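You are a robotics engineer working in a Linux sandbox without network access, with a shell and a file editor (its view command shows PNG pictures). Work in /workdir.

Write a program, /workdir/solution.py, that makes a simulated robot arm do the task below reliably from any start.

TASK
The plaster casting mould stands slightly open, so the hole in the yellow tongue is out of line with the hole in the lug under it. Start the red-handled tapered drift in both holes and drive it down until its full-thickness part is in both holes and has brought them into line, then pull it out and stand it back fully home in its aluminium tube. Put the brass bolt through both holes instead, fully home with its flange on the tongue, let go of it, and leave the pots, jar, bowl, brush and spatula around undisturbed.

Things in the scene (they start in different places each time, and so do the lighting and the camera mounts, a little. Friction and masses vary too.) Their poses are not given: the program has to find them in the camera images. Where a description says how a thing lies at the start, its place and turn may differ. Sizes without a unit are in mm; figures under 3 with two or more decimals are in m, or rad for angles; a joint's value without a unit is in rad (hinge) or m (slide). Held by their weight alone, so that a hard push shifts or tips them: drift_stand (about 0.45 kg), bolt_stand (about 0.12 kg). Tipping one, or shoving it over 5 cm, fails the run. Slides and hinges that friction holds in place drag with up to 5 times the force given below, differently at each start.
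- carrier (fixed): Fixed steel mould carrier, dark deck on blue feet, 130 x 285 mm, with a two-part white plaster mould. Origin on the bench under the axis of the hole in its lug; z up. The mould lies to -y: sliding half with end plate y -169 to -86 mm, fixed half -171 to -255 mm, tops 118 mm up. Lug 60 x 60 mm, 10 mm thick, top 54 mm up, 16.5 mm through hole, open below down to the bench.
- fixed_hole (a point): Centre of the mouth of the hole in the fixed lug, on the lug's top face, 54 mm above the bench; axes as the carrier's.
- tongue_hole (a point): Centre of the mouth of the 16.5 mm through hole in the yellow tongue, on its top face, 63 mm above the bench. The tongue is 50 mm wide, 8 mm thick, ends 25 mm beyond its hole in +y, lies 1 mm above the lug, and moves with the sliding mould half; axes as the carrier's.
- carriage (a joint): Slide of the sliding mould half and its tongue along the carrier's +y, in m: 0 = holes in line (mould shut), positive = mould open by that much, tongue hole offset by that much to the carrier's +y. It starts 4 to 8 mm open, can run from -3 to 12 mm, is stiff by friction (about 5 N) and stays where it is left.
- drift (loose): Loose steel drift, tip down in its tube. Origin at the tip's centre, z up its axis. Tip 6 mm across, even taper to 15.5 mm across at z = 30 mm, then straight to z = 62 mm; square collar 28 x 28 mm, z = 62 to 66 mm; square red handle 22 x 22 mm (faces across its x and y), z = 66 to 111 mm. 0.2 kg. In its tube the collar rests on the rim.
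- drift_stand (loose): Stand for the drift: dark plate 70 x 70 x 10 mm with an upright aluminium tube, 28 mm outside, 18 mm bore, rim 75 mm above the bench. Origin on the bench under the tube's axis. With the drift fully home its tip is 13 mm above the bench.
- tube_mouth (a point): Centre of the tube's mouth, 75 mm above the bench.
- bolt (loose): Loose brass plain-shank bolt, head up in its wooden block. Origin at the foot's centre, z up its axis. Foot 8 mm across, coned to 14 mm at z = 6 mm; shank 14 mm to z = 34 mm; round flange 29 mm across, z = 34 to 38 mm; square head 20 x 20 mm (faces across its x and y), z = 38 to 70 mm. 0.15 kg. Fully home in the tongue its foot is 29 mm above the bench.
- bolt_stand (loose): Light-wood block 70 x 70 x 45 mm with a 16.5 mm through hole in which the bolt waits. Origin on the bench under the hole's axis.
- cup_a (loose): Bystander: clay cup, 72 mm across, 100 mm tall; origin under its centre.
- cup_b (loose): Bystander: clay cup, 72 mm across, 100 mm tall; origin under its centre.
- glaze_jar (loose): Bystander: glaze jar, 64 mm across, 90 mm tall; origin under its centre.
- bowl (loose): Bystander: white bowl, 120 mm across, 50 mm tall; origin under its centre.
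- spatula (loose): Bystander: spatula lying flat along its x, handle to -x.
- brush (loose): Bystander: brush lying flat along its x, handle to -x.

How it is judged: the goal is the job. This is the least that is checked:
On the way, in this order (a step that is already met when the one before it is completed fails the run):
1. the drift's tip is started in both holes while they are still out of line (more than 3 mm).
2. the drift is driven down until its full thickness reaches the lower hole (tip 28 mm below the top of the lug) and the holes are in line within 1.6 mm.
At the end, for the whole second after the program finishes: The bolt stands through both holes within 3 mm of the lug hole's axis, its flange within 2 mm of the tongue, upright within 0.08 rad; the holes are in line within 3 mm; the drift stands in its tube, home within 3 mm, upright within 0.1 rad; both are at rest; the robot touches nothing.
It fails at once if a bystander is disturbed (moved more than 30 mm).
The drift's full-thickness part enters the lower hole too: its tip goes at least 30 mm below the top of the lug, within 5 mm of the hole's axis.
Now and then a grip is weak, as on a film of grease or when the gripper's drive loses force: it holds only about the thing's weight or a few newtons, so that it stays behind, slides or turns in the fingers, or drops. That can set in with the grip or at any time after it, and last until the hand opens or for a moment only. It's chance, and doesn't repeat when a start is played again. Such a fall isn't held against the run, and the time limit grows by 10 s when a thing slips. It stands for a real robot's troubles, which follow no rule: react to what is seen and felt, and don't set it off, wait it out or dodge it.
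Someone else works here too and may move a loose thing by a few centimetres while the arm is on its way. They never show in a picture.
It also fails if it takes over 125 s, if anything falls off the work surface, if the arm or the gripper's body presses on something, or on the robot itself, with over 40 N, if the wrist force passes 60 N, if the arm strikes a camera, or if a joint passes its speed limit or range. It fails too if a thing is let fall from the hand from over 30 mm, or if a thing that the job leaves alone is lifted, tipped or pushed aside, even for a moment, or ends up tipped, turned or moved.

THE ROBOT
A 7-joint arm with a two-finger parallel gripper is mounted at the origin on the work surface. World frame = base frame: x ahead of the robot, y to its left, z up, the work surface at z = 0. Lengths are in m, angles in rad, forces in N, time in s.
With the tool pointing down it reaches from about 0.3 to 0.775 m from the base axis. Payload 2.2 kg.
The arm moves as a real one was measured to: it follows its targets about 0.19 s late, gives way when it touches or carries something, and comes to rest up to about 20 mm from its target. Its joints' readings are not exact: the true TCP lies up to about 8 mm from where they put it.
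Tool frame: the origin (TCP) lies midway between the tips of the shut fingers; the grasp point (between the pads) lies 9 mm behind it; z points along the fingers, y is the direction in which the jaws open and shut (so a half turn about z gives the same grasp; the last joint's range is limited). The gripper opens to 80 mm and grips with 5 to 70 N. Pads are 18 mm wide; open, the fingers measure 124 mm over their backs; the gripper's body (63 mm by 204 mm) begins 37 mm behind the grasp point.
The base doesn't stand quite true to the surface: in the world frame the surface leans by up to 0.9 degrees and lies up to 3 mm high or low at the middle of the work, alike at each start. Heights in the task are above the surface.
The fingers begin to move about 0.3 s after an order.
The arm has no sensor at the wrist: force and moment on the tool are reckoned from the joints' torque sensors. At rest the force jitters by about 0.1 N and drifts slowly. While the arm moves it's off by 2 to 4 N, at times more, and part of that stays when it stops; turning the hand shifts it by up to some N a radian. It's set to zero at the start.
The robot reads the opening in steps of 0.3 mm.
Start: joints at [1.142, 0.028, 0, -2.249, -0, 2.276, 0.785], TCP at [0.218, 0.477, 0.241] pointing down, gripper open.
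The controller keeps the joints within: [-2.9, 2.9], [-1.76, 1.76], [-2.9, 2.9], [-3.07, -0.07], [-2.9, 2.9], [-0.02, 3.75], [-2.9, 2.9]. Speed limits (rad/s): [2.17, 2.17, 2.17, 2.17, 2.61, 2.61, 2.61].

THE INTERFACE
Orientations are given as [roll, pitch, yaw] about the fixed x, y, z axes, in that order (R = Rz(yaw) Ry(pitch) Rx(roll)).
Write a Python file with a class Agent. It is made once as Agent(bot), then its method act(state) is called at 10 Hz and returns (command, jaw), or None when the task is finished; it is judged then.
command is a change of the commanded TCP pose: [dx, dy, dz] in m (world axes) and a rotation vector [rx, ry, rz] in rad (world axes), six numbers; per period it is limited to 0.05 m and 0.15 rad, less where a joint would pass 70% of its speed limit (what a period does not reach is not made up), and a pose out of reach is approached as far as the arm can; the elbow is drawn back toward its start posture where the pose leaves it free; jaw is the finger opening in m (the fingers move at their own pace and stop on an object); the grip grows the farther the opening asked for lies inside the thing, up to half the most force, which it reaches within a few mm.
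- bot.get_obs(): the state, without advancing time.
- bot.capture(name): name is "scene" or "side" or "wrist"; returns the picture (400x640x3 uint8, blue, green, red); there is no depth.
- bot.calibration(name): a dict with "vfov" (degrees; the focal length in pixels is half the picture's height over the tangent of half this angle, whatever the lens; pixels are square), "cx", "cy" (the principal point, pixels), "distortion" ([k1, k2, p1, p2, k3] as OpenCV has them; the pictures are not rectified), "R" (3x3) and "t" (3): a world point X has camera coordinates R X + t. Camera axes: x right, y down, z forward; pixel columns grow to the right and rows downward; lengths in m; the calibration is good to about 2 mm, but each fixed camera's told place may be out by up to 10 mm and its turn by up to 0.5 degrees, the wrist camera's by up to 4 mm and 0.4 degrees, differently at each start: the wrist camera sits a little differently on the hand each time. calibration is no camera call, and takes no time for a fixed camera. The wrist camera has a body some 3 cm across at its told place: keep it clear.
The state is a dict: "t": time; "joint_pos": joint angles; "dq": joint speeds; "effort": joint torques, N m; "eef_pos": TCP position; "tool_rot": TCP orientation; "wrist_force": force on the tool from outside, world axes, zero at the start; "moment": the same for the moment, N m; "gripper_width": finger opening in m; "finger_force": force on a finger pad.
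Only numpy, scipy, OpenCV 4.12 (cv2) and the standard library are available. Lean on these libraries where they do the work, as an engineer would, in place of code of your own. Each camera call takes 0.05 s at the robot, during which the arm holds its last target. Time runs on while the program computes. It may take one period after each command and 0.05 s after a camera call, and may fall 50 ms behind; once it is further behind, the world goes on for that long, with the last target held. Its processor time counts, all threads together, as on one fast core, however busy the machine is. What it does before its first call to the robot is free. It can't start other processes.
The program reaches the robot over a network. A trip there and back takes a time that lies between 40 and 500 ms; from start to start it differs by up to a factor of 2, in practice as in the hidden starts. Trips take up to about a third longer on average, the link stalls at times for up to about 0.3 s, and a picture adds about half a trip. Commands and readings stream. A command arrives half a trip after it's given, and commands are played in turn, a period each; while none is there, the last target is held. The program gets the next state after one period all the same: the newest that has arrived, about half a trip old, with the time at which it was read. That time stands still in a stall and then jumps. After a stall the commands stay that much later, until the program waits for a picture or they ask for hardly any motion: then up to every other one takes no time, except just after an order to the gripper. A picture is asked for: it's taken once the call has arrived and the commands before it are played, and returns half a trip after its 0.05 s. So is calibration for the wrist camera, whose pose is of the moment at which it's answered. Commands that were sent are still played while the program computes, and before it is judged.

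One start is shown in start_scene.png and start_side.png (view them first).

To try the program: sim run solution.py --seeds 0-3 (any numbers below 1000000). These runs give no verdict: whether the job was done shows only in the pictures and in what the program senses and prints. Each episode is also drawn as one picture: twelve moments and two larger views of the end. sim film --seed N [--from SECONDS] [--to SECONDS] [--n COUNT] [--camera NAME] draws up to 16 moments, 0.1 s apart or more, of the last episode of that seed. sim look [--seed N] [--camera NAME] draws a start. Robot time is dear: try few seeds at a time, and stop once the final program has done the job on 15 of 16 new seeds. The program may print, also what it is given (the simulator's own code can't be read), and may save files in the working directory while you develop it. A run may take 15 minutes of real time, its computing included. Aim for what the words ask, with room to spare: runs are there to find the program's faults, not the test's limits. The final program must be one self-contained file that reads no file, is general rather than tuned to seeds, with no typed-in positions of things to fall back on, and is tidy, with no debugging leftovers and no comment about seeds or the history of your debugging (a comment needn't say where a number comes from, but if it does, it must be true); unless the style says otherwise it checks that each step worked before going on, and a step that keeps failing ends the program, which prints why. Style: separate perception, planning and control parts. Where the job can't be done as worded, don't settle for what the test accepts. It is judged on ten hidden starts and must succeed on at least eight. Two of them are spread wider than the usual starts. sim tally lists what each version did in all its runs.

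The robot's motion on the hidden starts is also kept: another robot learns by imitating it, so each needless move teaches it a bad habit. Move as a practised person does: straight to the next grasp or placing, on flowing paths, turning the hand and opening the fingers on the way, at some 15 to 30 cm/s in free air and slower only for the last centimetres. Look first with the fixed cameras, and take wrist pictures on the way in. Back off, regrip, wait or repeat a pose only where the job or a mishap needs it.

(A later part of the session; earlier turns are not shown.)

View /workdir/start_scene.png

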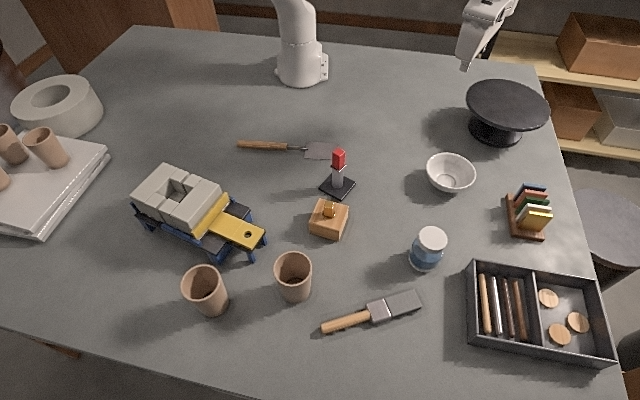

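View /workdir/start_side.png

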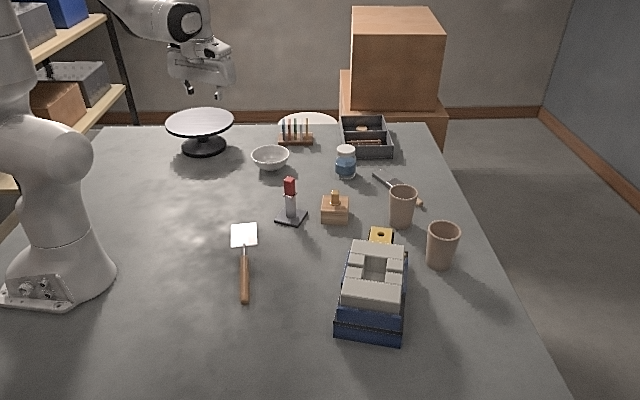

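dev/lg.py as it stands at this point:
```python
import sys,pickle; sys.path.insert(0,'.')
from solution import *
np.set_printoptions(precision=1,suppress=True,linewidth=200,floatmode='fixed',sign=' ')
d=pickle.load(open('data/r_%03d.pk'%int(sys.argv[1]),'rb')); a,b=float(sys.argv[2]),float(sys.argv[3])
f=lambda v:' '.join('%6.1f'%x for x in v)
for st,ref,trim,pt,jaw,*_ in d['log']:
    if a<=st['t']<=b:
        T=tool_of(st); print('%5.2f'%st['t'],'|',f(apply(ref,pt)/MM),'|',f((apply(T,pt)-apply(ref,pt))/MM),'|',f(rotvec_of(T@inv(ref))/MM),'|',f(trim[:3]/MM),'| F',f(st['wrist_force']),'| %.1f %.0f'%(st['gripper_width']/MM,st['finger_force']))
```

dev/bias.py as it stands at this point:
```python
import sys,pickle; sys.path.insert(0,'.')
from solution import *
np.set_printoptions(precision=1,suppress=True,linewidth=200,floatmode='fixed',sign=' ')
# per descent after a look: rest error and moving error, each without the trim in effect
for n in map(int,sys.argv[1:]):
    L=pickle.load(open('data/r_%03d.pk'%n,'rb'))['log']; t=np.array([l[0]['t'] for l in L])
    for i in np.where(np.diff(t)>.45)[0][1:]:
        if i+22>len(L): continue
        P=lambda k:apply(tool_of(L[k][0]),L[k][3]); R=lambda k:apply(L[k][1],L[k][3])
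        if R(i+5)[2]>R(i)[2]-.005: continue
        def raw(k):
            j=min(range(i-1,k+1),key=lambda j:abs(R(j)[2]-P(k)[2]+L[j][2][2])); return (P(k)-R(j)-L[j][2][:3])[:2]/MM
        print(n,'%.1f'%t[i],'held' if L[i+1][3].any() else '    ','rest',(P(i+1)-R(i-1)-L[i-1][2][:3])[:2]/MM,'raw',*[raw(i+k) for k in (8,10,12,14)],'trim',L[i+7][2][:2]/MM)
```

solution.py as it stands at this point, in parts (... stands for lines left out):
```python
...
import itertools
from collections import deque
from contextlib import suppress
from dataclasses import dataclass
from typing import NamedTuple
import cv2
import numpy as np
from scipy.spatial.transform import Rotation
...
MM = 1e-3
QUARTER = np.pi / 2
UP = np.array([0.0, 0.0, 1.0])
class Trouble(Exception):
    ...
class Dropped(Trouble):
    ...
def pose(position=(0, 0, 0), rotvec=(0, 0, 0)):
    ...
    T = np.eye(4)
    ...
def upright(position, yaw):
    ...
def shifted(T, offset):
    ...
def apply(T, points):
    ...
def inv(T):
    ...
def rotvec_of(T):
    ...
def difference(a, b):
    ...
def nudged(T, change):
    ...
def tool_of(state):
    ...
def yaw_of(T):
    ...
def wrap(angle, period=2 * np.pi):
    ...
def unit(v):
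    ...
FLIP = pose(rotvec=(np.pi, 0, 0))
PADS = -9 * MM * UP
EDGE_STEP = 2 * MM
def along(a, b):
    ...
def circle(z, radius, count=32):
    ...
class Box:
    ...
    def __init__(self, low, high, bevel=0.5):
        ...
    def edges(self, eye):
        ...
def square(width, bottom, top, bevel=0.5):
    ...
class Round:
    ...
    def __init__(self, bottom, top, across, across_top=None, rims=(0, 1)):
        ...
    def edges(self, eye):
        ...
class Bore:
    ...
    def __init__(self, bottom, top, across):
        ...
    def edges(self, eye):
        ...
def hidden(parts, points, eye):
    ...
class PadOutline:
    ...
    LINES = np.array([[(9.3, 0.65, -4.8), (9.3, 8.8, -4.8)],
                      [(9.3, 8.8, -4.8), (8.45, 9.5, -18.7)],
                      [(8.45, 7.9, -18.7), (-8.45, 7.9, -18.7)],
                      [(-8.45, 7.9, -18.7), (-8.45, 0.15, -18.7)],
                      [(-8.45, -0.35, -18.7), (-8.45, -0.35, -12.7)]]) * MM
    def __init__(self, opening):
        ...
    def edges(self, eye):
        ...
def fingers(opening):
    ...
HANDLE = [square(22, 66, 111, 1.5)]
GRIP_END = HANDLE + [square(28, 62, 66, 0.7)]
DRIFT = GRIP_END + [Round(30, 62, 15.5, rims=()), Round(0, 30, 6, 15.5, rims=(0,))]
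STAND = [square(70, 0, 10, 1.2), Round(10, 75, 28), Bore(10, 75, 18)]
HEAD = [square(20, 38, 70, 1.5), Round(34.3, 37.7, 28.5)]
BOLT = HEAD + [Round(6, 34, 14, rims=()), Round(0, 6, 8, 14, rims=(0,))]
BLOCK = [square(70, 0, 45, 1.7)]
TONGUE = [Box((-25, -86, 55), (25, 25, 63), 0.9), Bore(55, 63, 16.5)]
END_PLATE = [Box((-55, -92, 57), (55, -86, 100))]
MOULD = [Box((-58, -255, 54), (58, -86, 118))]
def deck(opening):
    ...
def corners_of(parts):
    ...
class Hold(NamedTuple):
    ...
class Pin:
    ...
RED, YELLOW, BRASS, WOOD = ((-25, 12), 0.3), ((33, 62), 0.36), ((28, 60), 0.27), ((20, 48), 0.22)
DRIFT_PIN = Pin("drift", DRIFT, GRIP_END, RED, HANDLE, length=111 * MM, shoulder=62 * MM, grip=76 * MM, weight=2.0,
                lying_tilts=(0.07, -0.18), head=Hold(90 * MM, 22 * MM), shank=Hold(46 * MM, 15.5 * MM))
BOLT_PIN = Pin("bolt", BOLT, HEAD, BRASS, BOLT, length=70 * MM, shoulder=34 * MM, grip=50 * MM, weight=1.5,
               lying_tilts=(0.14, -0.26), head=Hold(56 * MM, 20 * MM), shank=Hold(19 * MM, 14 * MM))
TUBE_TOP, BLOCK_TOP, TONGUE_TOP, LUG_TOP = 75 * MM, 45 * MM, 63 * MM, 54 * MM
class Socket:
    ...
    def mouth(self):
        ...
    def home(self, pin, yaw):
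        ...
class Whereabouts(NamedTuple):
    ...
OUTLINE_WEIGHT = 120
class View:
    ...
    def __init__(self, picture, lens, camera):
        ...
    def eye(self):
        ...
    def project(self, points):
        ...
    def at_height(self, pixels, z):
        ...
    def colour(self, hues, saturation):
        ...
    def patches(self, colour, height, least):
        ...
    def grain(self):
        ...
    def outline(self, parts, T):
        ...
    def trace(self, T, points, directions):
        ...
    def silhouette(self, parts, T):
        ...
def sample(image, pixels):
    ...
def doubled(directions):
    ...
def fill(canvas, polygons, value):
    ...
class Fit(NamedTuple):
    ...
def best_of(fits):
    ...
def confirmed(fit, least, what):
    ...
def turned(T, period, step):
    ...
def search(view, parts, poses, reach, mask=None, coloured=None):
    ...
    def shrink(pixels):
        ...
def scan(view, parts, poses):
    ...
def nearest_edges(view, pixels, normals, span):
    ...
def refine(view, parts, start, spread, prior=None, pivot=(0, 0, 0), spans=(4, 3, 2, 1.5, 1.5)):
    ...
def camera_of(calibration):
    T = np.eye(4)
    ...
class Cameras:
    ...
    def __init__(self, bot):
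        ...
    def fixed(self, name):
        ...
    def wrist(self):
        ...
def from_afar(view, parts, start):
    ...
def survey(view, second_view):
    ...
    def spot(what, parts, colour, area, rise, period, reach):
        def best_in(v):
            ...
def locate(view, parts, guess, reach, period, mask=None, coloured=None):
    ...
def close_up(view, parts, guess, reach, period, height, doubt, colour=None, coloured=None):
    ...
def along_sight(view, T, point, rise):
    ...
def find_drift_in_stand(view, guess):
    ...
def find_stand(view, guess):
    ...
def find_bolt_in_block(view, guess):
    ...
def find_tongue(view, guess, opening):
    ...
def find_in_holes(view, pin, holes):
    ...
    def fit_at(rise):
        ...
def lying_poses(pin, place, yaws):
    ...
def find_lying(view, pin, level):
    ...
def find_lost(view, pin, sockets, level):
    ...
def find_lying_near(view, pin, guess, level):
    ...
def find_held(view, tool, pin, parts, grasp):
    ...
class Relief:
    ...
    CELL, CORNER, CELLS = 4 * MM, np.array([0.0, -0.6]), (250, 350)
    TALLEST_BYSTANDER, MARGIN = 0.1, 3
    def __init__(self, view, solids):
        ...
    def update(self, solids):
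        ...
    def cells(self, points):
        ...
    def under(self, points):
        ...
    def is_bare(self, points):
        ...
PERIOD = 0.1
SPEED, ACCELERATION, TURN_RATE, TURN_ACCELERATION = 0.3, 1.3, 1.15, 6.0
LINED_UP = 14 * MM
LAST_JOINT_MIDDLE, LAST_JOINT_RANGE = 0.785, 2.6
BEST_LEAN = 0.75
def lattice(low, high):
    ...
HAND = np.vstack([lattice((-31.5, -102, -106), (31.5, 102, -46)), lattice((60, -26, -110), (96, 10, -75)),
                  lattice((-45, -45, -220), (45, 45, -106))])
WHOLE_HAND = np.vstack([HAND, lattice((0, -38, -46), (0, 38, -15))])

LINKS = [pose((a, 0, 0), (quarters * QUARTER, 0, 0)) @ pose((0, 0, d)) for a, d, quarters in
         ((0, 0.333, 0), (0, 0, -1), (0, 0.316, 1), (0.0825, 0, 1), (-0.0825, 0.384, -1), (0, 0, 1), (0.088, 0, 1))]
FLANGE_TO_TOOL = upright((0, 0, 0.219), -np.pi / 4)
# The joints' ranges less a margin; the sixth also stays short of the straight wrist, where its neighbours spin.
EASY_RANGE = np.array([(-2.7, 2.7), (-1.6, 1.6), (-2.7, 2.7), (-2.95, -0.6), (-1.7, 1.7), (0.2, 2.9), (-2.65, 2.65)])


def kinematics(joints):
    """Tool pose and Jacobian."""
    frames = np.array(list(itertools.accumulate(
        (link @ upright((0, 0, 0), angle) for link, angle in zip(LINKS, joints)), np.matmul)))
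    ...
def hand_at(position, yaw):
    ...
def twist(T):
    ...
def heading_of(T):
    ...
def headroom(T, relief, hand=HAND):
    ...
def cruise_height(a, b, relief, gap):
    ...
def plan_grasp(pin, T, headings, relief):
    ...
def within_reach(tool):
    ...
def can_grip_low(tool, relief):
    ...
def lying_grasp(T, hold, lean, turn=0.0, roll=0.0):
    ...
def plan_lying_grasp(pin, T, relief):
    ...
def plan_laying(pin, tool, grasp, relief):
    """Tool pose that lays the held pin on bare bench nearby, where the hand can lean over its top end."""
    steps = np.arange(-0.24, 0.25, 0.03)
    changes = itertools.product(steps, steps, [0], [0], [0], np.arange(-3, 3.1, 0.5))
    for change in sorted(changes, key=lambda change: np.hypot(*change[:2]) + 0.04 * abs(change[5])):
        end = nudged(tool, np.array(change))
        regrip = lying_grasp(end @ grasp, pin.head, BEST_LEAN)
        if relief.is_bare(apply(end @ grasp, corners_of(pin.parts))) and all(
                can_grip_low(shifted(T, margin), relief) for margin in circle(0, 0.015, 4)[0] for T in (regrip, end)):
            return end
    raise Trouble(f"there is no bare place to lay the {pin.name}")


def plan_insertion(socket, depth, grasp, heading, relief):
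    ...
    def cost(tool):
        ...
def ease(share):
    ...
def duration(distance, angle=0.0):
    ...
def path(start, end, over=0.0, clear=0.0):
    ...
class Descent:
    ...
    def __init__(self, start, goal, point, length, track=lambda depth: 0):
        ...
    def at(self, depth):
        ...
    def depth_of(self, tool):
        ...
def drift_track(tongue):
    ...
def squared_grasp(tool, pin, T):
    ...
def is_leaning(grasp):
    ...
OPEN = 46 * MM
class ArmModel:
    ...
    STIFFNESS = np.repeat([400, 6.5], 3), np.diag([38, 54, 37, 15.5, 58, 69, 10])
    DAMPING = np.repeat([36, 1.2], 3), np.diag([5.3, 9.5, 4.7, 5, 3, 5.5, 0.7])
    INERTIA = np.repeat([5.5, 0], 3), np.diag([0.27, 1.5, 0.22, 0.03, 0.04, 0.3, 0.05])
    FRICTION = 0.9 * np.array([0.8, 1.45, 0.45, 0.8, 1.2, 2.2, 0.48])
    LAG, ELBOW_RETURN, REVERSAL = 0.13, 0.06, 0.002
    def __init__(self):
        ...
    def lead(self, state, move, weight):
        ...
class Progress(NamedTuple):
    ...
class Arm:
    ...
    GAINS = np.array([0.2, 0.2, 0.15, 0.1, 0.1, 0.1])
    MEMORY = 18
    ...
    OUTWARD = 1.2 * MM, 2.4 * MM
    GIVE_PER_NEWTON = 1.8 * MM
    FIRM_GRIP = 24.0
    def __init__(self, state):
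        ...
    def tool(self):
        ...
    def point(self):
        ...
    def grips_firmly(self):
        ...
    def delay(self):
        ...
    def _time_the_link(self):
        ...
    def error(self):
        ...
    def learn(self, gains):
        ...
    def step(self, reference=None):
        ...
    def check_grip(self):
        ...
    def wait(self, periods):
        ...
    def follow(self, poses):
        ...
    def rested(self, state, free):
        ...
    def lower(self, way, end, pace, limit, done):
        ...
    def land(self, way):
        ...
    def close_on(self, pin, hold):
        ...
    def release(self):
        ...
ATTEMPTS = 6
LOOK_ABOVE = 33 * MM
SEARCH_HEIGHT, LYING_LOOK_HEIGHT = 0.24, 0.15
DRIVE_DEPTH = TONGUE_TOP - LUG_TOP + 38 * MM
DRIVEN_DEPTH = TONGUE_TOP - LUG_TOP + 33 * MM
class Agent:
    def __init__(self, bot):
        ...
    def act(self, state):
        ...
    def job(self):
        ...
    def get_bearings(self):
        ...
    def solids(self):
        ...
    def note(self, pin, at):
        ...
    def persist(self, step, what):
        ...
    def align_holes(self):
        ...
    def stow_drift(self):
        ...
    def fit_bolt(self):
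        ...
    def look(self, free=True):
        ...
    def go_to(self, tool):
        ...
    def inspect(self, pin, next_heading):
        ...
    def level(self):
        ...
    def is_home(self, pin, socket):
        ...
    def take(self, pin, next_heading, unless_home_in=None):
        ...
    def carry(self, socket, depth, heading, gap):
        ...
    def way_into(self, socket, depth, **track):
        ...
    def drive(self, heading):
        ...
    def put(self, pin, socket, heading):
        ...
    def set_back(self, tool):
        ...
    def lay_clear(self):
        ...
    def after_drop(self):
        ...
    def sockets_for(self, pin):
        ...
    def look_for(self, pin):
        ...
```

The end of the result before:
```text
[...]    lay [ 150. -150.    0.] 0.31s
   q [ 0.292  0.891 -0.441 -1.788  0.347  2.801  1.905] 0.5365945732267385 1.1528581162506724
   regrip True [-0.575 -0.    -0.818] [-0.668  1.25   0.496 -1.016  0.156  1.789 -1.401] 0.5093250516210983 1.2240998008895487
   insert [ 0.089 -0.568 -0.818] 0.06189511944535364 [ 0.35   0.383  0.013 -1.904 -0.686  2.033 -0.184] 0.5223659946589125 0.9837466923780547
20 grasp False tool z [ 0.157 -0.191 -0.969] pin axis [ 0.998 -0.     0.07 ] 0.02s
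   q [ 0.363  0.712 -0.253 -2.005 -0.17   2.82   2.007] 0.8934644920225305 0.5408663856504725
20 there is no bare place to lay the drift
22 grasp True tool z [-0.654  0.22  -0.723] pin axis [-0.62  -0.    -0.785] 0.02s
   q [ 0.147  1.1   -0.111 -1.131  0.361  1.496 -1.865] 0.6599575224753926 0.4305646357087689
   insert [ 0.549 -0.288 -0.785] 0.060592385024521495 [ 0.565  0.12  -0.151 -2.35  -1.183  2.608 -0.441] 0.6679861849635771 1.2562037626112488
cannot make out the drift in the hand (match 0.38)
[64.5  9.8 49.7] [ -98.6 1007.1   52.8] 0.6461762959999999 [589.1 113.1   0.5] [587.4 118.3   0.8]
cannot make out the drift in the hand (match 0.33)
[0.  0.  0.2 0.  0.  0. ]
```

```bash
cd /workdir && sed -i 's/steps = np.arange(-0.24, 0.25, 0.03)/steps = np.arange(-0.4, 0.41, 0.04)/; s/(0.2, 2.9), (-2.65/(0.2, 3.0), (-2.65/' dev/b.py && cat dev/[abcd].py > solution.py; python3 dev/tg.py | sed -n 7,13p; sim run dev/rec.py --seeds 22-25 | cut -c1-150
```

```text
20 grasp False tool z [ 0.157 -0.191 -0.969] pin axis [ 0.998 -0.     0.07 ] 0.02s
   q [ 0.363  0.712 -0.253 -2.005 -0.17   2.82   2.007] 0.8934644920225305 0.5408663856504725
   lay [-240. -360.    0.] 1.12s
   q [-0.271  0.511 -0.372 -2.431 -0.37   2.971  2.438] 0.4615767521166574 0.7592307868131976
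   regrip True [-0.598 -0.    -0.802] [-2.016  1.258  1.079 -1.996 -0.576  2.089 -1.083] 0.3993360127154526 3.0870982450015316
   insert [-0.184 -0.569 -0.802] 0.054091867992269976 [-1.595 -0.933  1.878 -1.832  0.352  1.746 -0.349] 0.5050735263340429 1.7570533382402254
22 grasp True tool z [-0.654  0.22  -0.723] pin axis [-0.62  -0.    -0.785] 0.02s
seed 22: ran (33.56 s, 2.31 s of it while the program computed)
  peaks (forces smoothed over 0.04 s; joint_speed as a share of its limit): {'wrist_N': 9.59, 'joint_speed': 0.55}
  printed:
    /workdir/data/r_029.pk
      0.0 drift 1.17 [530.8 320.7  13. ] -0.60
      0.0 tongue 1.39 [614.3 135.4  -0. ] 0.15
      0.0 bolt's block 1.26 [454.5 232.4   0. ] -0.30
      3.7 drift 0.77 [541.9 310.1  14.1] -0.66
      5.7 lowered [35.   1.4  0.1  0. ] delay 6
      8.9 drift in the hand 0.92 [610.5 133.1 101.4] 0.14
         grasp [-0.6  0.  74. ] -> [ 0.8  0.2 72.2] [-3.9  0.3 -2.8]
      8.9 tongue 0.80 [625.7 120.9   2.1] 0.14
      13.3 lowered [55.6 42.1  5.5  0. ] delay 7
      13.4 drift in the hand 0.92 [624.4 116.6  17.2] 0.14
         grasp [ 0.8  0.2 72.2] -> [ 0.   0.5 72.6] [-7.  -9.  -2.5]
      16.1 drift in the hand 0.94 [540.3 308.1 119. ] 0.15
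         grasp [ 0.8  0.2 72.6] -> [ 0.9  0.2 72.1] [-3.5  0.6 -3.7]
      16.1 drift's stand 0.60 [543.7 310.5   1.2] -0.36
      19.9 lowered [66.  60.9  3.4  0.2] delay 6
      22.4 bolt's block 0.87 [466.4 225.   -1. ] -0.37
      22.4 bolt 0.76 [465.7 223.5  10. ] -0.60
      24.1 lowered [20.  -1.9  0.1  0. ] delay 6
      26.9 bolt in the hand 0.81 [625.2 117.6  92.2] 1.71
         grasp [-0.2  0.  50. ] -> [ 1.9  0.2 48.5] [-7.4 -3.4 -3.7]
      26.9 tongue 0.86 [626.2 117.2   3.2] 0.15
      30.0 lowered [38.  35.4  1.6  0.2] delay 6
      31.4 bolt 0.76 [625.7 117.3  33.1] 0.18
    Done: the bolt is home and the drift is back in its tube.
seed 23: ran (46.75 s, 2.95 s of it while the program computed)
  peaks (forces smoothed over 0.04 s; joint_speed as a share of its limit): {'wrist_N': 8.44, 'joint_speed': 0.62}
  printed:
    /workdir/data/r_030.pk
      0.0 drift 1.37 [661.1 225.4  13. ] 0.30
      0.0 tongue 1.27 [534.9  29.6  -0. ] -0.45
      0.0 bolt's block 1.32 [379.2 256.2  -0. ] -0.30
      4.5 drift 0.75 [670.7 216.   15.7] 0.32
      6.5 lowered [35.  18.   0.5  0. ] delay 6
    Trying again: the grip on the drift weakened.
      9.3 drift 0.83 [671.4 215.4  16. ] 0.30
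      11.3 lowered [35.  15.5  1.   0. ] delay 6
      14.5 drift in the hand 0.95 [534.   32.2 100.9] -0.39
         grasp [-1.6  0.  74.8] -> [-1.2  0.3 74.2] [-2.7 -1.4 -1.4]
      14.5 tongue 0.81 [536.2  17.9  -0.4] -0.39
      19.0 lowered [60.  42.   8.3  0. ] delay 6
      19.1 drift in the hand 0.80 [532.3  14.3  26.7] -0.39
         grasp [-1.2  0.3 74.2] -> [-9.1  0.6 65.4] [ -5.5 -87.3  -2.1]
    Trying again: the drift slid in the fingers and went only 38 mm in.
      21.0 drift in the hand 0.86 [528.   21.7 101.6] -0.40
         grasp [-1.2  0.3 65.4] -> [-11.    0.7  66.2] [  -7.3 -103.3   -4.1]
      21.0 tongue 0.83 [535.5  12.5   2.3] -0.40
      25.4 lowered [50.3 42.5  6.   0. ] delay 6
      25.5 drift in the hand 0.86 [534.3  13.7  17.7] -0.39
         grasp [-11.    0.7  66.2] -> [-10.2   0.6  65.1] [  -7.7 -103.2   -3.5]
      28.2 drift in the hand 0.85 [672.5 214.9 118.2] -0.39
         grasp [-10.8   0.6  65. ] -> [-10.8   0.7  66. ] [  -8.8 -103.3   -4.1]
      28.2 drift's stand 0.59 [671.9 216.8   1.9] 0.16
      32.1 lowered [66.  61.3  2.5  0.2] delay 6
      35.0 bolt's block 0.80 [386.5 251.2   0.9] -0.36
      35.0 bolt 0.77 [386.6 251.3  11.9] -0.21
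      36.6 lowered [20.  -1.   0.5  0. ] delay 6
      40.2 bolt in the hand 0.75 [532.9   9.7  90.6] 1.18
         grasp [-0.2  0.  51.2] -> [ 0.8 -0.3 50.1] [ 0.  13.6 -0.7]
      40.2 tongue 0.92 [535.5  12.8   1.5] -0.39
      43.2 lowered [38.  32.4  2.1  0.2] delay 6
      44.6 bolt 0.90 [534.1  12.4  32.3] -0.40
    Done: the bolt is home and the drift is back in its tube.
seed 24: ran (43.78 s, 2.73 s of it while the program computed)
  peaks (forces smoothed over 0.04 s; joint_speed as a share of its limit): {'wrist_N': 16.49, 'joint_speed': 0.54}
  printed:
    /workdir/data/r_028.pk
      0.0 drift 1.42 [383.5 396.3  13. ] -0.15
      0.0 tongue 1.34 [417.6 100.4  -0. ] 0.00
      0.0 bolt's block 1.61 [568.4 245.5  -0. ] 0.00
      4.3 drift 0.86 [385.  393.3  14. ] 0.05
      6.4 lowered [35.  -4.9 -0.   0. ] delay 7
      10.1 drift in the hand 0.86 [417.2  97.4 100.6] -0.01
         grasp [-2.9  0.  74.6] -> [-3.8 -0.  75.2] [0.5 3.1 0.9]
      10.1 tongue 0.83 [418.3  89.2   0.5] -0.00
    Trying again: blocked at a depth of 1 mm by 12 N.
      14.9 drift in the hand 0.84 [419.3  90.1 102.5] -0.00
         grasp [-3.8 -0.  75.2] -> [-3.9  0.  75.5] [0.7 3.9 1. ]
      14.9 tongue 0.84 [417.9  90.7   0.9] 0.00
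      19.6 lowered [54.  43.5  5.1  0. ] delay 8
      19.7 drift in the hand 0.89 [417.3  86.4  16. ] 0.00
         grasp [-3.9  0.  75.5] -> [-2.8  0.  75.2] [ 0.5 16.1  0.8]
      23.1 drift in the hand 0.86 [383.9 397.  117.6] -0.02
         grasp [-3.9  0.  75.2] -> [-3.8  0.  75.4] [0.8 5.1 1.5]
      23.1 drift's stand 0.63 [386.3 393.6   0.9] 0.22
      27.8 lowered [66.5 62.7  3.1  0.2] delay 10
      31.2 bolt's block 0.71 [573.1 236.7   3.9] 0.00
      31.2 bolt 0.81 [572.2 237.6  15. ] -0.02
      33.0 lowered [ 20.  -17.8   0.3   0. ] delay 8
      36.1 bolt in the hand 0.78 [417.9  86.1  91. ] 1.58
         grasp [ 0.4  0.  50.7] -> [ 0.4 -0.1 50.4] [ 1.2 -0.5 -1.2]
      36.1 tongue 0.88 [417.   85.7  -0.4] 0.00
      39.9 lowered [39.6 31.3  5.6  0.2] delay 8
      41.2 bolt 0.91 [415.7  86.1  30.5] -0.00
    Done: the bolt is home and the drift is back in its tube.
seed 25: ran (36.97 s, 2.17 s of it while the program computed)
  peaks (forces smoothed over 0.04 s; joint_speed as a share of its limit): {'wrist_N': 10.95, 'joint_speed': 0.48}
  printed:
    /workdir/data/r_027.pk
      0.0 drift 1.51 [382.7 232.5  13. ] 0.00
      0.0 tongue 1.38 [490.2 -57.5  -0. ] -0.15
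      0.0 bolt's block 1.51 [679.7 182.9  -0. ] -0.45
      3.9 drift 0.84 [385.5 229.9  13.5] -0.07
      6.0 lowered [35.  10.1 -0.2  0. ] delay 7
      9.7 drift in the hand 0.92 [484.5 -56.6  96.8] -0.12
         grasp [ 1.4  0.  72.4] -> [ 0.4 -1.2 71.9] [13.7  2.5 -0.2]
      9.7 tongue 0.82 [490.7 -68.2  -1.5] -0.14
      14.2 lowered [48.9 43.3  2.8  0. ] delay 7
      14.2 drift in the hand 0.89 [489.8 -69.9  13.3] -0.13
         grasp [ 0.4 -1.2 71.9] -> [ 0.4 -1.6 71.8] [18.1  2.5 -2.1]
      17.6 drift in the hand 0.94 [379.3 226.7 119.2] -0.14
         grasp [ 0.4 -1.2 71.8] -> [ 0.6 -1.2 71.9] [14.6  3.4  1.3]
      17.6 drift's stand 0.65 [385.9 231.3   0. ] -0.31
      21.7 lowered [66.  61.7  2.6  0.2] delay 7
      24.6 bolt's block 0.79 [688.5 180.9   3.6] -0.38
      24.6 bolt 0.73 [687.9 181.4  14.5] -0.67
      26.4 lowered [ 20.  -10.4   1.3   0. ] delay 7
      29.9 bolt in the hand 0.78 [491.7 -73.4  84.9] 1.42
         grasp [-0.3  0.  49.2] -> [-0.9  0.3 50.1] [-4.8  3.9  2.2]
      29.9 tongue 0.78 [490.2 -70.7   0.7] -0.14
      33.2 lowered [38.  35.3  1.3  0.2] delay 7
      34.7 bolt 0.80 [490.7 -71.   31.7] -0.17
    Done: the bolt is home and the drift is back in its tube.
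seed 22 drawn, picture: /workdir/pics/film_51_22.png
seed 23 drawn, picture: /workdir/pics/film_51_23.png
seed 24 drawn, picture: /workdir/pics/film_51_24.png
seed 25 drawn, picture: /workdir/pics/film_51_25.png
4 run
```

```bash
cd /workdir && python3 dev/lg.py 28 9.5 13.5 | cut -c1-160; echo; python3 dev/lg.py 30 16 20 | cut -c1-160; python3 dev/bias.py 23 25 26 27 28 29 30 | grep held
```

```text
 9.53 |  416.3  103.8  114.1 |  -18.4  179.9    2.8 |    2.8    6.0   39.6 |   -1.1   -0.9    1.7 | F    0.6    3.2   -2.2 | 21.6 35
 9.62 |  416.7   99.8  107.4 |  -16.5  156.7   10.3 |    6.9    8.7   32.7 |   -1.1   -0.9    1.7 | F   -1.0    1.5   -1.7 | 21.6 35
 9.73 |  416.7   99.8  103.0 |  -13.7  124.2   15.2 |   10.2   10.1   25.2 |   -1.1   -0.9    1.7 | F   -1.8    3.0   -2.3 | 21.6 35
 9.83 |  416.7   99.8  103.0 |  -11.1   94.9   15.4 |   10.5    9.1   19.9 |   -1.1   -0.9    1.7 | F   -0.9    1.4   -1.5 | 21.6 35
 9.93 |  416.7   99.8  103.0 |   -8.4   69.8   15.5 |    9.1    6.0   17.1 |   -1.1   -0.9    1.7 | F   -0.7    2.5   -1.1 | 21.6 35
10.03 |  416.7   99.8  103.0 |   -5.3   43.7   15.4 |    5.5    0.4   16.4 |   -1.1   -0.9    1.7 | F   -0.7    2.1   -2.0 | 21.6 35
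10.12 |  415.9   98.9   98.3 |   -3.6   28.4   19.1 |    5.1   -2.1   15.2 |   -2.3   -0.6    2.3 | F    0.0    1.1   -2.3 | 21.6 35
11.30 |  416.7   95.2   92.3 |    0.5    2.4    8.3 |   -3.2    0.7   10.0 |   -2.3   -0.6    2.3 | F   -0.1    2.6   -0.2 | 21.6 35
11.41 |  417.6   90.6   86.3 |   -0.4    7.0   14.3 |   -0.5    0.0   10.0 |   -2.3   -0.6    2.3 | F   -0.0    2.5   -0.2 | 21.6 35
11.50 |  418.2   87.2   80.3 |   -1.0   10.4   20.3 |    1.4   -0.5   10.0 |   -2.3   -0.6    2.3 | F   -0.1    2.5   -0.1 | 21.6 35
11.60 |  418.3   86.7   74.3 |   -1.1   10.9   26.3 |    1.7   -0.6   10.0 |   -2.3   -0.6    2.3 | F    0.0    2.5   -0.1 | 21.6 35
11.71 |  418.3   86.7   72.1 |   -1.1   10.9   28.5 |    1.7   -0.5   10.0 |   -2.3   -0.6    2.3 | F    0.0    2.6   -0.1 | 21.6 35
11.81 |  418.3   86.7   69.9 |   -1.1   10.9   30.7 |    1.7   -0.6    9.9 |   -2.3   -0.6    2.3 | F    0.3    2.4   -0.1 | 21.6 35
11.90 |  418.3   86.7   67.7 |   -1.2   10.5   32.0 |    1.6   -1.3    9.0 |   -2.3   -0.6    2.3 | F    0.2    1.9    0.9 | 21.6 35
12.00 |  418.3   86.7   65.5 |   -1.3    8.6   31.0 |    0.6   -1.6    7.7 |   -2.3   -0.6    2.3 | F    0.8    2.3   -0.2 | 21.6 35
12.10 |  418.3   86.7   63.3 |   -0.8    5.2   28.1 |   -1.0   -1.2    6.9 |   -2.3   -0.6    2.3 | F   -0.1    2.3   -0.7 | 21.6 35
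12.19 |  418.3   85.8   61.1 |   -0.3    2.6   24.9 |   -2.6   -0.5    6.6 |   -2.3   -0.6    2.3 | F   -0.3    1.6   -0.7 | 21.6 35
12.31 |  418.3   84.9   58.9 |    0.2    0.8   20.2 |   -4.0   -0.0    6.8 |   -2.4   -0.3    2.3 | F   -0.4    1.2   -0.3 | 21.6 35
12.41 |  418.3   84.7   56.7 |    0.3    0.4   17.8 |   -4.4    0.3    7.1 |   -2.5   -0.1    2.3 | F   -0.7    1.3   -1.4 | 21.6 35
12.49 |  418.3   84.7   54.5 |    0.4    0.4   17.4 |   -4.4    0.4    7.3 |   -2.5    0.1    2.3 | F    0.4    1.3   -1.1 | 21.6 35
12.60 |  418.3   84.7   52.3 |    0.5    0.4   17.0 |   -4.3    0.4    7.5 |   -2.6    0.3    2.3 | F    0.2    0.7   -0.4 | 21.6 35
12.68 |  418.3   84.7   50.1 |    0.6    0.4   17.4 |   -4.1    0.3    7.5 |   -2.6    0.3    2.3 | F   -0.1    1.5   -0.7 | 21.6 35
12.81 |  418.3   84.7   47.9 |    0.6    0.3   16.9 |   -4.0    0.1    7.5 |   -2.6    0.3    2.3 | F   -0.4    0.6   -0.6 | 21.6 35
12.89 |  418.3   84.7   46.3 |    0.5   -0.1   16.7 |   -3.8    0.1    7.4 |   -2.6    0.3    2.3 | F   -1.9    1.6    3.8 | 21.6 35
13.01 |  418.3   84.7   44.5 |    1.7   -0.1   18.5 |   -1.7   -3.6    7.0 |   -2.6    0.3    2.3 | F   -1.5    1.5    2.7 | 21.6 35
13.11 |  418.3   84.7   43.0 |    2.2   -0.0   19.9 |   -0.2   -5.3    6.5 |   -2.6    0.3    2.3 | F   -2.5    1.1    4.5 | 21.6 35
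13.19 |  418.3   84.7   41.9 |    2.6    0.2   21.0 |    1.0   -7.1    6.1 |   -2.6    0.3    2.3 | F   -2.8    0.3    6.5 | 21.6 35
13.30 |  418.3   84.6   41.0 |    3.3    0.4   21.8 |    2.7   -9.8    5.5 |   -2.6    0.3    2.3 | F   -2.2   -0.0    8.1 | 21.6 35
13.39 |  418.3   84.6   40.5 |    3.9    0.6   22.3 |    4.1  -12.2    5.2 |   -2.6    0.3    2.3 | F   -3.1    0.3    9.8 | 21.6 35
13.50 |  418.3   84.6   40.0 |    4.7    0.8   22.8 |    5.7  -15.1    5.0 |   -2.6    0.3    2.3 | F   -4.0    0.8    9.9 | 21.6 35

16.09 |  536.2   15.1   66.9 |   -0.9    0.8   17.7 |   -8.3    3.0    7.5 |   -2.3    0.0    2.8 | F   -1.1   -3.2   -1.3 | 22.0 29
16.18 |  536.1   14.9   64.7 |   -0.5   -1.3   15.0 |   -7.1    3.4    7.7 |   -2.3    0.3    2.8 | F   -1.4   -2.9   -1.3 | 22.0 29
16.28 |  535.8   14.1   62.5 |    0.2   -1.3   12.2 |   -6.5    3.4    7.5 |   -2.3    0.6    2.8 | F   -2.0   -3.2   -1.5 | 22.0 29
16.38 |  535.5   13.3   60.3 |    0.7   -0.3   11.4 |   -6.5    3.2    7.8 |   -2.3    0.8    2.9 | F   -2.0   -3.1   -0.6 | 22.0 29
16.48 |  535.4   13.2   58.1 |    0.8   -0.0   11.4 |   -6.3    2.8    8.2 |   -2.3    0.8    2.9 | F   -2.3   -2.0   -0.9 | 22.0 29
16.59 |  535.4   13.2   55.9 |    0.9    0.2   11.2 |   -5.3    2.1    7.3 |   -2.3    0.8    2.9 | F   -2.6   -2.9   -2.1 | 22.0 29
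16.69 |  535.4   13.2   53.7 |    0.9    0.1   11.2 |   -4.6    1.7    6.4 |   -2.3    0.8    2.9 | F   -2.8   -2.7   -2.1 | 22.0 29
16.78 |  535.4   13.2   51.5 |    0.7   -0.2   11.4 |   -4.1    1.4    6.2 |   -2.3    0.8    2.9 | F   -2.0   -3.4   -0.7 | 22.0 29
16.89 |  535.4   13.2   49.3 |    0.3   -0.5   11.2 |   -3.5    1.2    6.0 |   -2.3    0.8    2.9 | F   -2.2   -1.8   -1.4 | 22.0 29
16.98 |  535.4   13.2   45.8 |    0.2   -0.3   12.8 |   -3.0    0.7    6.3 |   -2.3    0.8    2.9 | F   -1.7   -1.2   -0.5 | 22.0 29
17.09 |  535.4   13.1   42.3 |    0.3    0.3   14.1 |   -2.7    0.3    6.9 |   -2.3    0.8    2.9 | F   -2.4   -2.1    0.3 | 22.0 29
17.19 |  535.3   12.9   38.8 |    0.4    0.8   15.5 |   -2.5   -0.0    7.4 |   -2.3    0.8    2.9 | F   -2.5   -2.7   -0.5 | 22.0 29
17.28 |  535.2   12.7   35.3 |    0.6    1.3   17.1 |   -2.3   -0.3    7.9 |   -2.3    0.8    2.9 | F   -2.6   -1.1   -1.0 | 22.0 29
17.39 |  535.2   12.6   31.8 |    0.7    1.8   18.3 |   -2.1   -0.6    8.4 |   -2.3    0.8    2.9 | F   -2.6   -3.0   -1.4 | 22.0 29
17.49 |  535.1   12.4   28.3 |    0.9    2.3   19.1 |   -1.7   -1.1    8.9 |   -2.3    0.8    2.9 | F   -2.5   -0.4   -0.2 | 22.0 29
17.58 |  535.1   12.3   24.8 |    1.3    2.7   20.0 |   -1.1   -2.0    9.1 |   -2.3    0.8    2.9 | F   -1.4   -1.0    2.3 | 22.0 29
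17.69 |  535.1   12.3   21.4 |    2.6    2.4   22.2 |   -0.5   -6.4    8.1 |   -2.3    0.8    2.9 | F   -3.0   -1.6    4.2 | 22.0 29
17.79 |  535.1   12.3   18.2 |    3.6    2.1   24.8 |    0.1   -9.7    7.1 |   -2.3    0.8    2.9 | F   -3.5   -2.1    4.3 | 22.0 29
17.88 |  535.1   12.3   16.6 |    4.3    1.8   25.3 |    0.5  -12.1    6.4 |   -2.3    0.8    2.9 | F   -4.2   -2.1    3.6 | 22.0 29
17.98 |  535.1   12.3   14.9 |    4.7    1.7   24.6 |    0.7  -13.7    6.1 |   -2.3    0.8    2.9 | F   -3.2   -1.4    5.4 | 22.0 29
18.09 |  535.1   12.3   13.4 |    4.9    1.7   22.5 |    0.9  -14.2    6.0 |   -2.3    0.8    2.9 | F   -2.6   -2.0    5.3 | 22.0 29
18.18 |  535.1   12.3   11.6 |    5.4    1.6   22.2 |    1.0  -16.1    5.9 |   -2.3    0.8    2.9 | F   -2.5   -1.8    7.6 | 22.0 30
18.28 |  535.1   12.3    9.9 |    6.0    1.3   23.3 |    1.4  -18.1    5.5 |   -2.3    0.8    2.9 | F   -2.5   -1.3    7.6 | 22.0 30
18.38 |  535.1   12.3    8.4 |    6.5    1.1   24.7 |    1.7  -19.9    4.9 |   -2.3    0.8    2.9 | F   -3.2   -1.9    7.8 | 22.0 29
18.48 |  535.1   12.3    7.0 |    6.8    0.9   25.5 |    1.7  -21.0    4.6 |   -2.3    0.8    2.9 | F   -4.1   -2.7    8.3 | 22.0 29
18.59 |  535.1   12.3    5.6 |    6.9    0.7   25.3 |    1.5  -21.3    4.2 |   -2.3    0.8    2.9 | F   -3.3   -2.4    8.7 | 22.0 29
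18.68 |  535.1   12.3    5.4 |    6.7    0.5   23.8 |    1.4  -20.8    3.9 |   -2.3    0.8    2.9 | F   -2.8   -2.9    8.7 | 21.6 39
18.78 |  535.1   12.3    3.9 |    6.4    0.3   23.4 |    1.2  -20.0    3.6 |   -2.3    0.8    2.9 | F   -2.8   -3.0   10.3 | 21.6 39
18.88 |  535.1   12.3    5.1 |    6.1    0.1   20.5 |    1.0  -19.1    3.4 |   -2.3    0.8    2.9 | F   -3.2   -2.7    8.8 | 21.6 39
18.99 |  535.1   12.3   18.1 |    5.7   -0.1    5.0 |    0.6  -18.2    3.2 |   -2.3    0.8    2.9 | F   -2.8   -1.4    6.9 | 21.6 39
19.09 |  535.0   12.3   30.4 |    5.2   -0.5   -1.4 |    0.1  -17.4    2.8 |   -2.3    0.8    2.9 | F   -2.8   -2.9    6.8 | 21.6 39
19.79 |  535.0   12.3   39.7 |    4.6   -0.6   -9.5 |    0.2  -15.7   -4.9 |   -2.3    0.8    2.9 | F   -0.6   -3.9   -3.7 | 21.6 38
19.90 |  535.0   12.3   53.0 |    4.5   -0.6  -21.4 |    0.5  -16.5   -5.1 |   -2.3    0.8    2.9 | F   -0.5   -3.1   -3.8 | 21.6 38
19.99 |  535.0   12.3   68.2 |    4.5   -0.6  -36.0 |    0.6  -17.2   -5.2 |   -2.3    0.8    2.9 | F   -0.1   -3.2   -3.6 | 21.6 38
23 36.3 held rest [ 2.1  3.2] raw [ 3.2  3.5] [ 3.1  4.3] [ 3.5  3.0] [ 4.3  1.2] trim [-2.2 -0.8]
23 47.5 held rest [ 1.3  0.5] raw [ 2.8  0.5] [ 3.2  0.6] [ 3.2 -0.1] [ 3.5 -0.0] trim [-2.4  0.1]
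23 55.1 held rest [ 4.0 -0.0] raw [ 2.4 -0.2] [ 2.3  1.2] [ 2.3  1.3] [ 2.4  1.3] trim [-2.3 -0.8]
23 68.0 held rest [ 0.3  0.0] raw [ 2.4  1.1] [ 2.5  0.5] [ 2.6  0.3] [ 2.6  0.5] trim [-2.4  0.1]
25 10.4 held rest [ 2.9  0.2] raw [ 2.5 -0.7] [ 3.7  0.4] [ 2.6 -2.1] [ 2.5 -1.2] trim [-2.4 -0.1]
25 18.2 held rest [ 2.6  2.8] raw [ 3.7  0.8] [ 2.8  1.7] [ 3.2  0.7] [ 3.5 -0.1] trim [-2.3 -0.6]
25 44.2 held rest [ 2.3 -2.0] raw [ 3.9 -4.0] [ 5.1 -2.5] [ 5.1 -2.0] [ 5.6 -2.1] trim [-2.4  0.0]
25 48.9 held rest [ 5.7 -2.8] raw [ 4.5  1.0] [ 3.7  1.0] [ 4.2 -0.0] [ 4.8 -0.8] trim [-2.4 -0.0]
26 8.7 held rest [ 2.1  2.3] raw [ 1.3  2.6] [ 0.9 -0.5] [ 1.7 -2.0] [ 2.0 -1.4] trim [-2.4 -0.4]
26 15.5 held rest [ 3.4 -0.1] raw [ 2.3  1.3] [ 1.9  1.6] [ 2.4  1.3] [ 2.6  1.2] trim [-2.3 -0.8]
26 32.3 held rest [-1.7 -2.2] raw [ 1.5 -1.3] [ 2.0 -1.2] [ 2.2 -1.0] [ 2.2 -0.6] trim [-2.4 -0.4]
27 9.7 held rest [-3.2 -0.1] raw [ 0.3  1.4] [ 1.2  0.1] [ 0.9 -1.5] [ 1.0 -1.6] trim [-2.4  0.3]
27 17.6 held rest [-4.2 -4.1] raw [-3.8 -2.3] [-2.9 -1.8] [-2.2 -0.9] [-1.7 -0.6] trim [-2.1 -1.2]
27 29.9 held rest [ 2.7  0.1] raw [ 1.6 -0.7] [ 1.5 -0.4] [ 1.6 -0.6] [ 1.6 -0.4] trim [-2.4  0.4]
28 10.1 held rest [ 1.5 -1.4] raw [ 2.7  0.7] [ 2.8 -1.6] [ 2.7 -1.0] [ 2.8 -1.0] trim [-2.3 -0.6]
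28 14.9 held rest [ 3.6  0.7] raw [ 3.0  1.6] [ 2.4  0.8] [ 2.4  0.1] [ 2.8 -0.5] trim [-2.3 -0.5]
28 23.1 held rest [ 1.5  3.6] raw [ 2.8  1.6] [ 1.7  1.8] [ 2.2  1.4] [ 2.7  1.3] trim [-1.7 -1.7]
28 36.1 held rest [ 1.3  0.6] raw [ 2.3 -0.1] [ 1.5  0.4] [ 1.6  0.1] [ 1.9 -0.2] trim [-2.4 -0.5]
29 8.9 held rest [-1.2 -0.8] raw [-0.6  2.8] [ 1.2 -1.9] [ 1.2 -0.8] [ 0.8 -0.2] trim [-2.3 -0.5]
29 16.1 held rest [ 0.2 -2.2] raw [ 0.6 -0.0] [ 1.3  0.8] [ 1.9  1.0] [ 2.1  0.8] trim [-2.1 -1.2]
29 26.9 held rest [-0.2  2.0] raw [ 0.7  2.4] [ 0.9  2.1] [ 1.0  2.0] [ 0.9  2.5] trim [-2.4 -0.4]
30 14.5 held rest [ 3.4 -0.7] raw [ 1.6  0.4] [ 2.2 -2.1] [ 2.4 -1.9] [ 2.8 -1.4] trim [-2.4 -0.1]
30 21.0 held rest [-6.8  3.5] raw [ 0.4  3.9] [-0.3  3.7] [ 1.5  2.7] [ 2.0  3.5] trim [-2.4 -0.1]
30 28.2 held rest [ 3.1  1.4] raw [ 2.8  0.1] [ 3.2 -0.4] [ 3.4 -0.6] [ 3.4 -0.6] trim [-2.3 -0.7]
30 40.2 held rest [ 1.3  1.8] raw [ 0.4  1.2] [ 0.4  0.5] [ 0.5  0.6] [ 0.2  0.2] trim [-2.4 -0.0]
```

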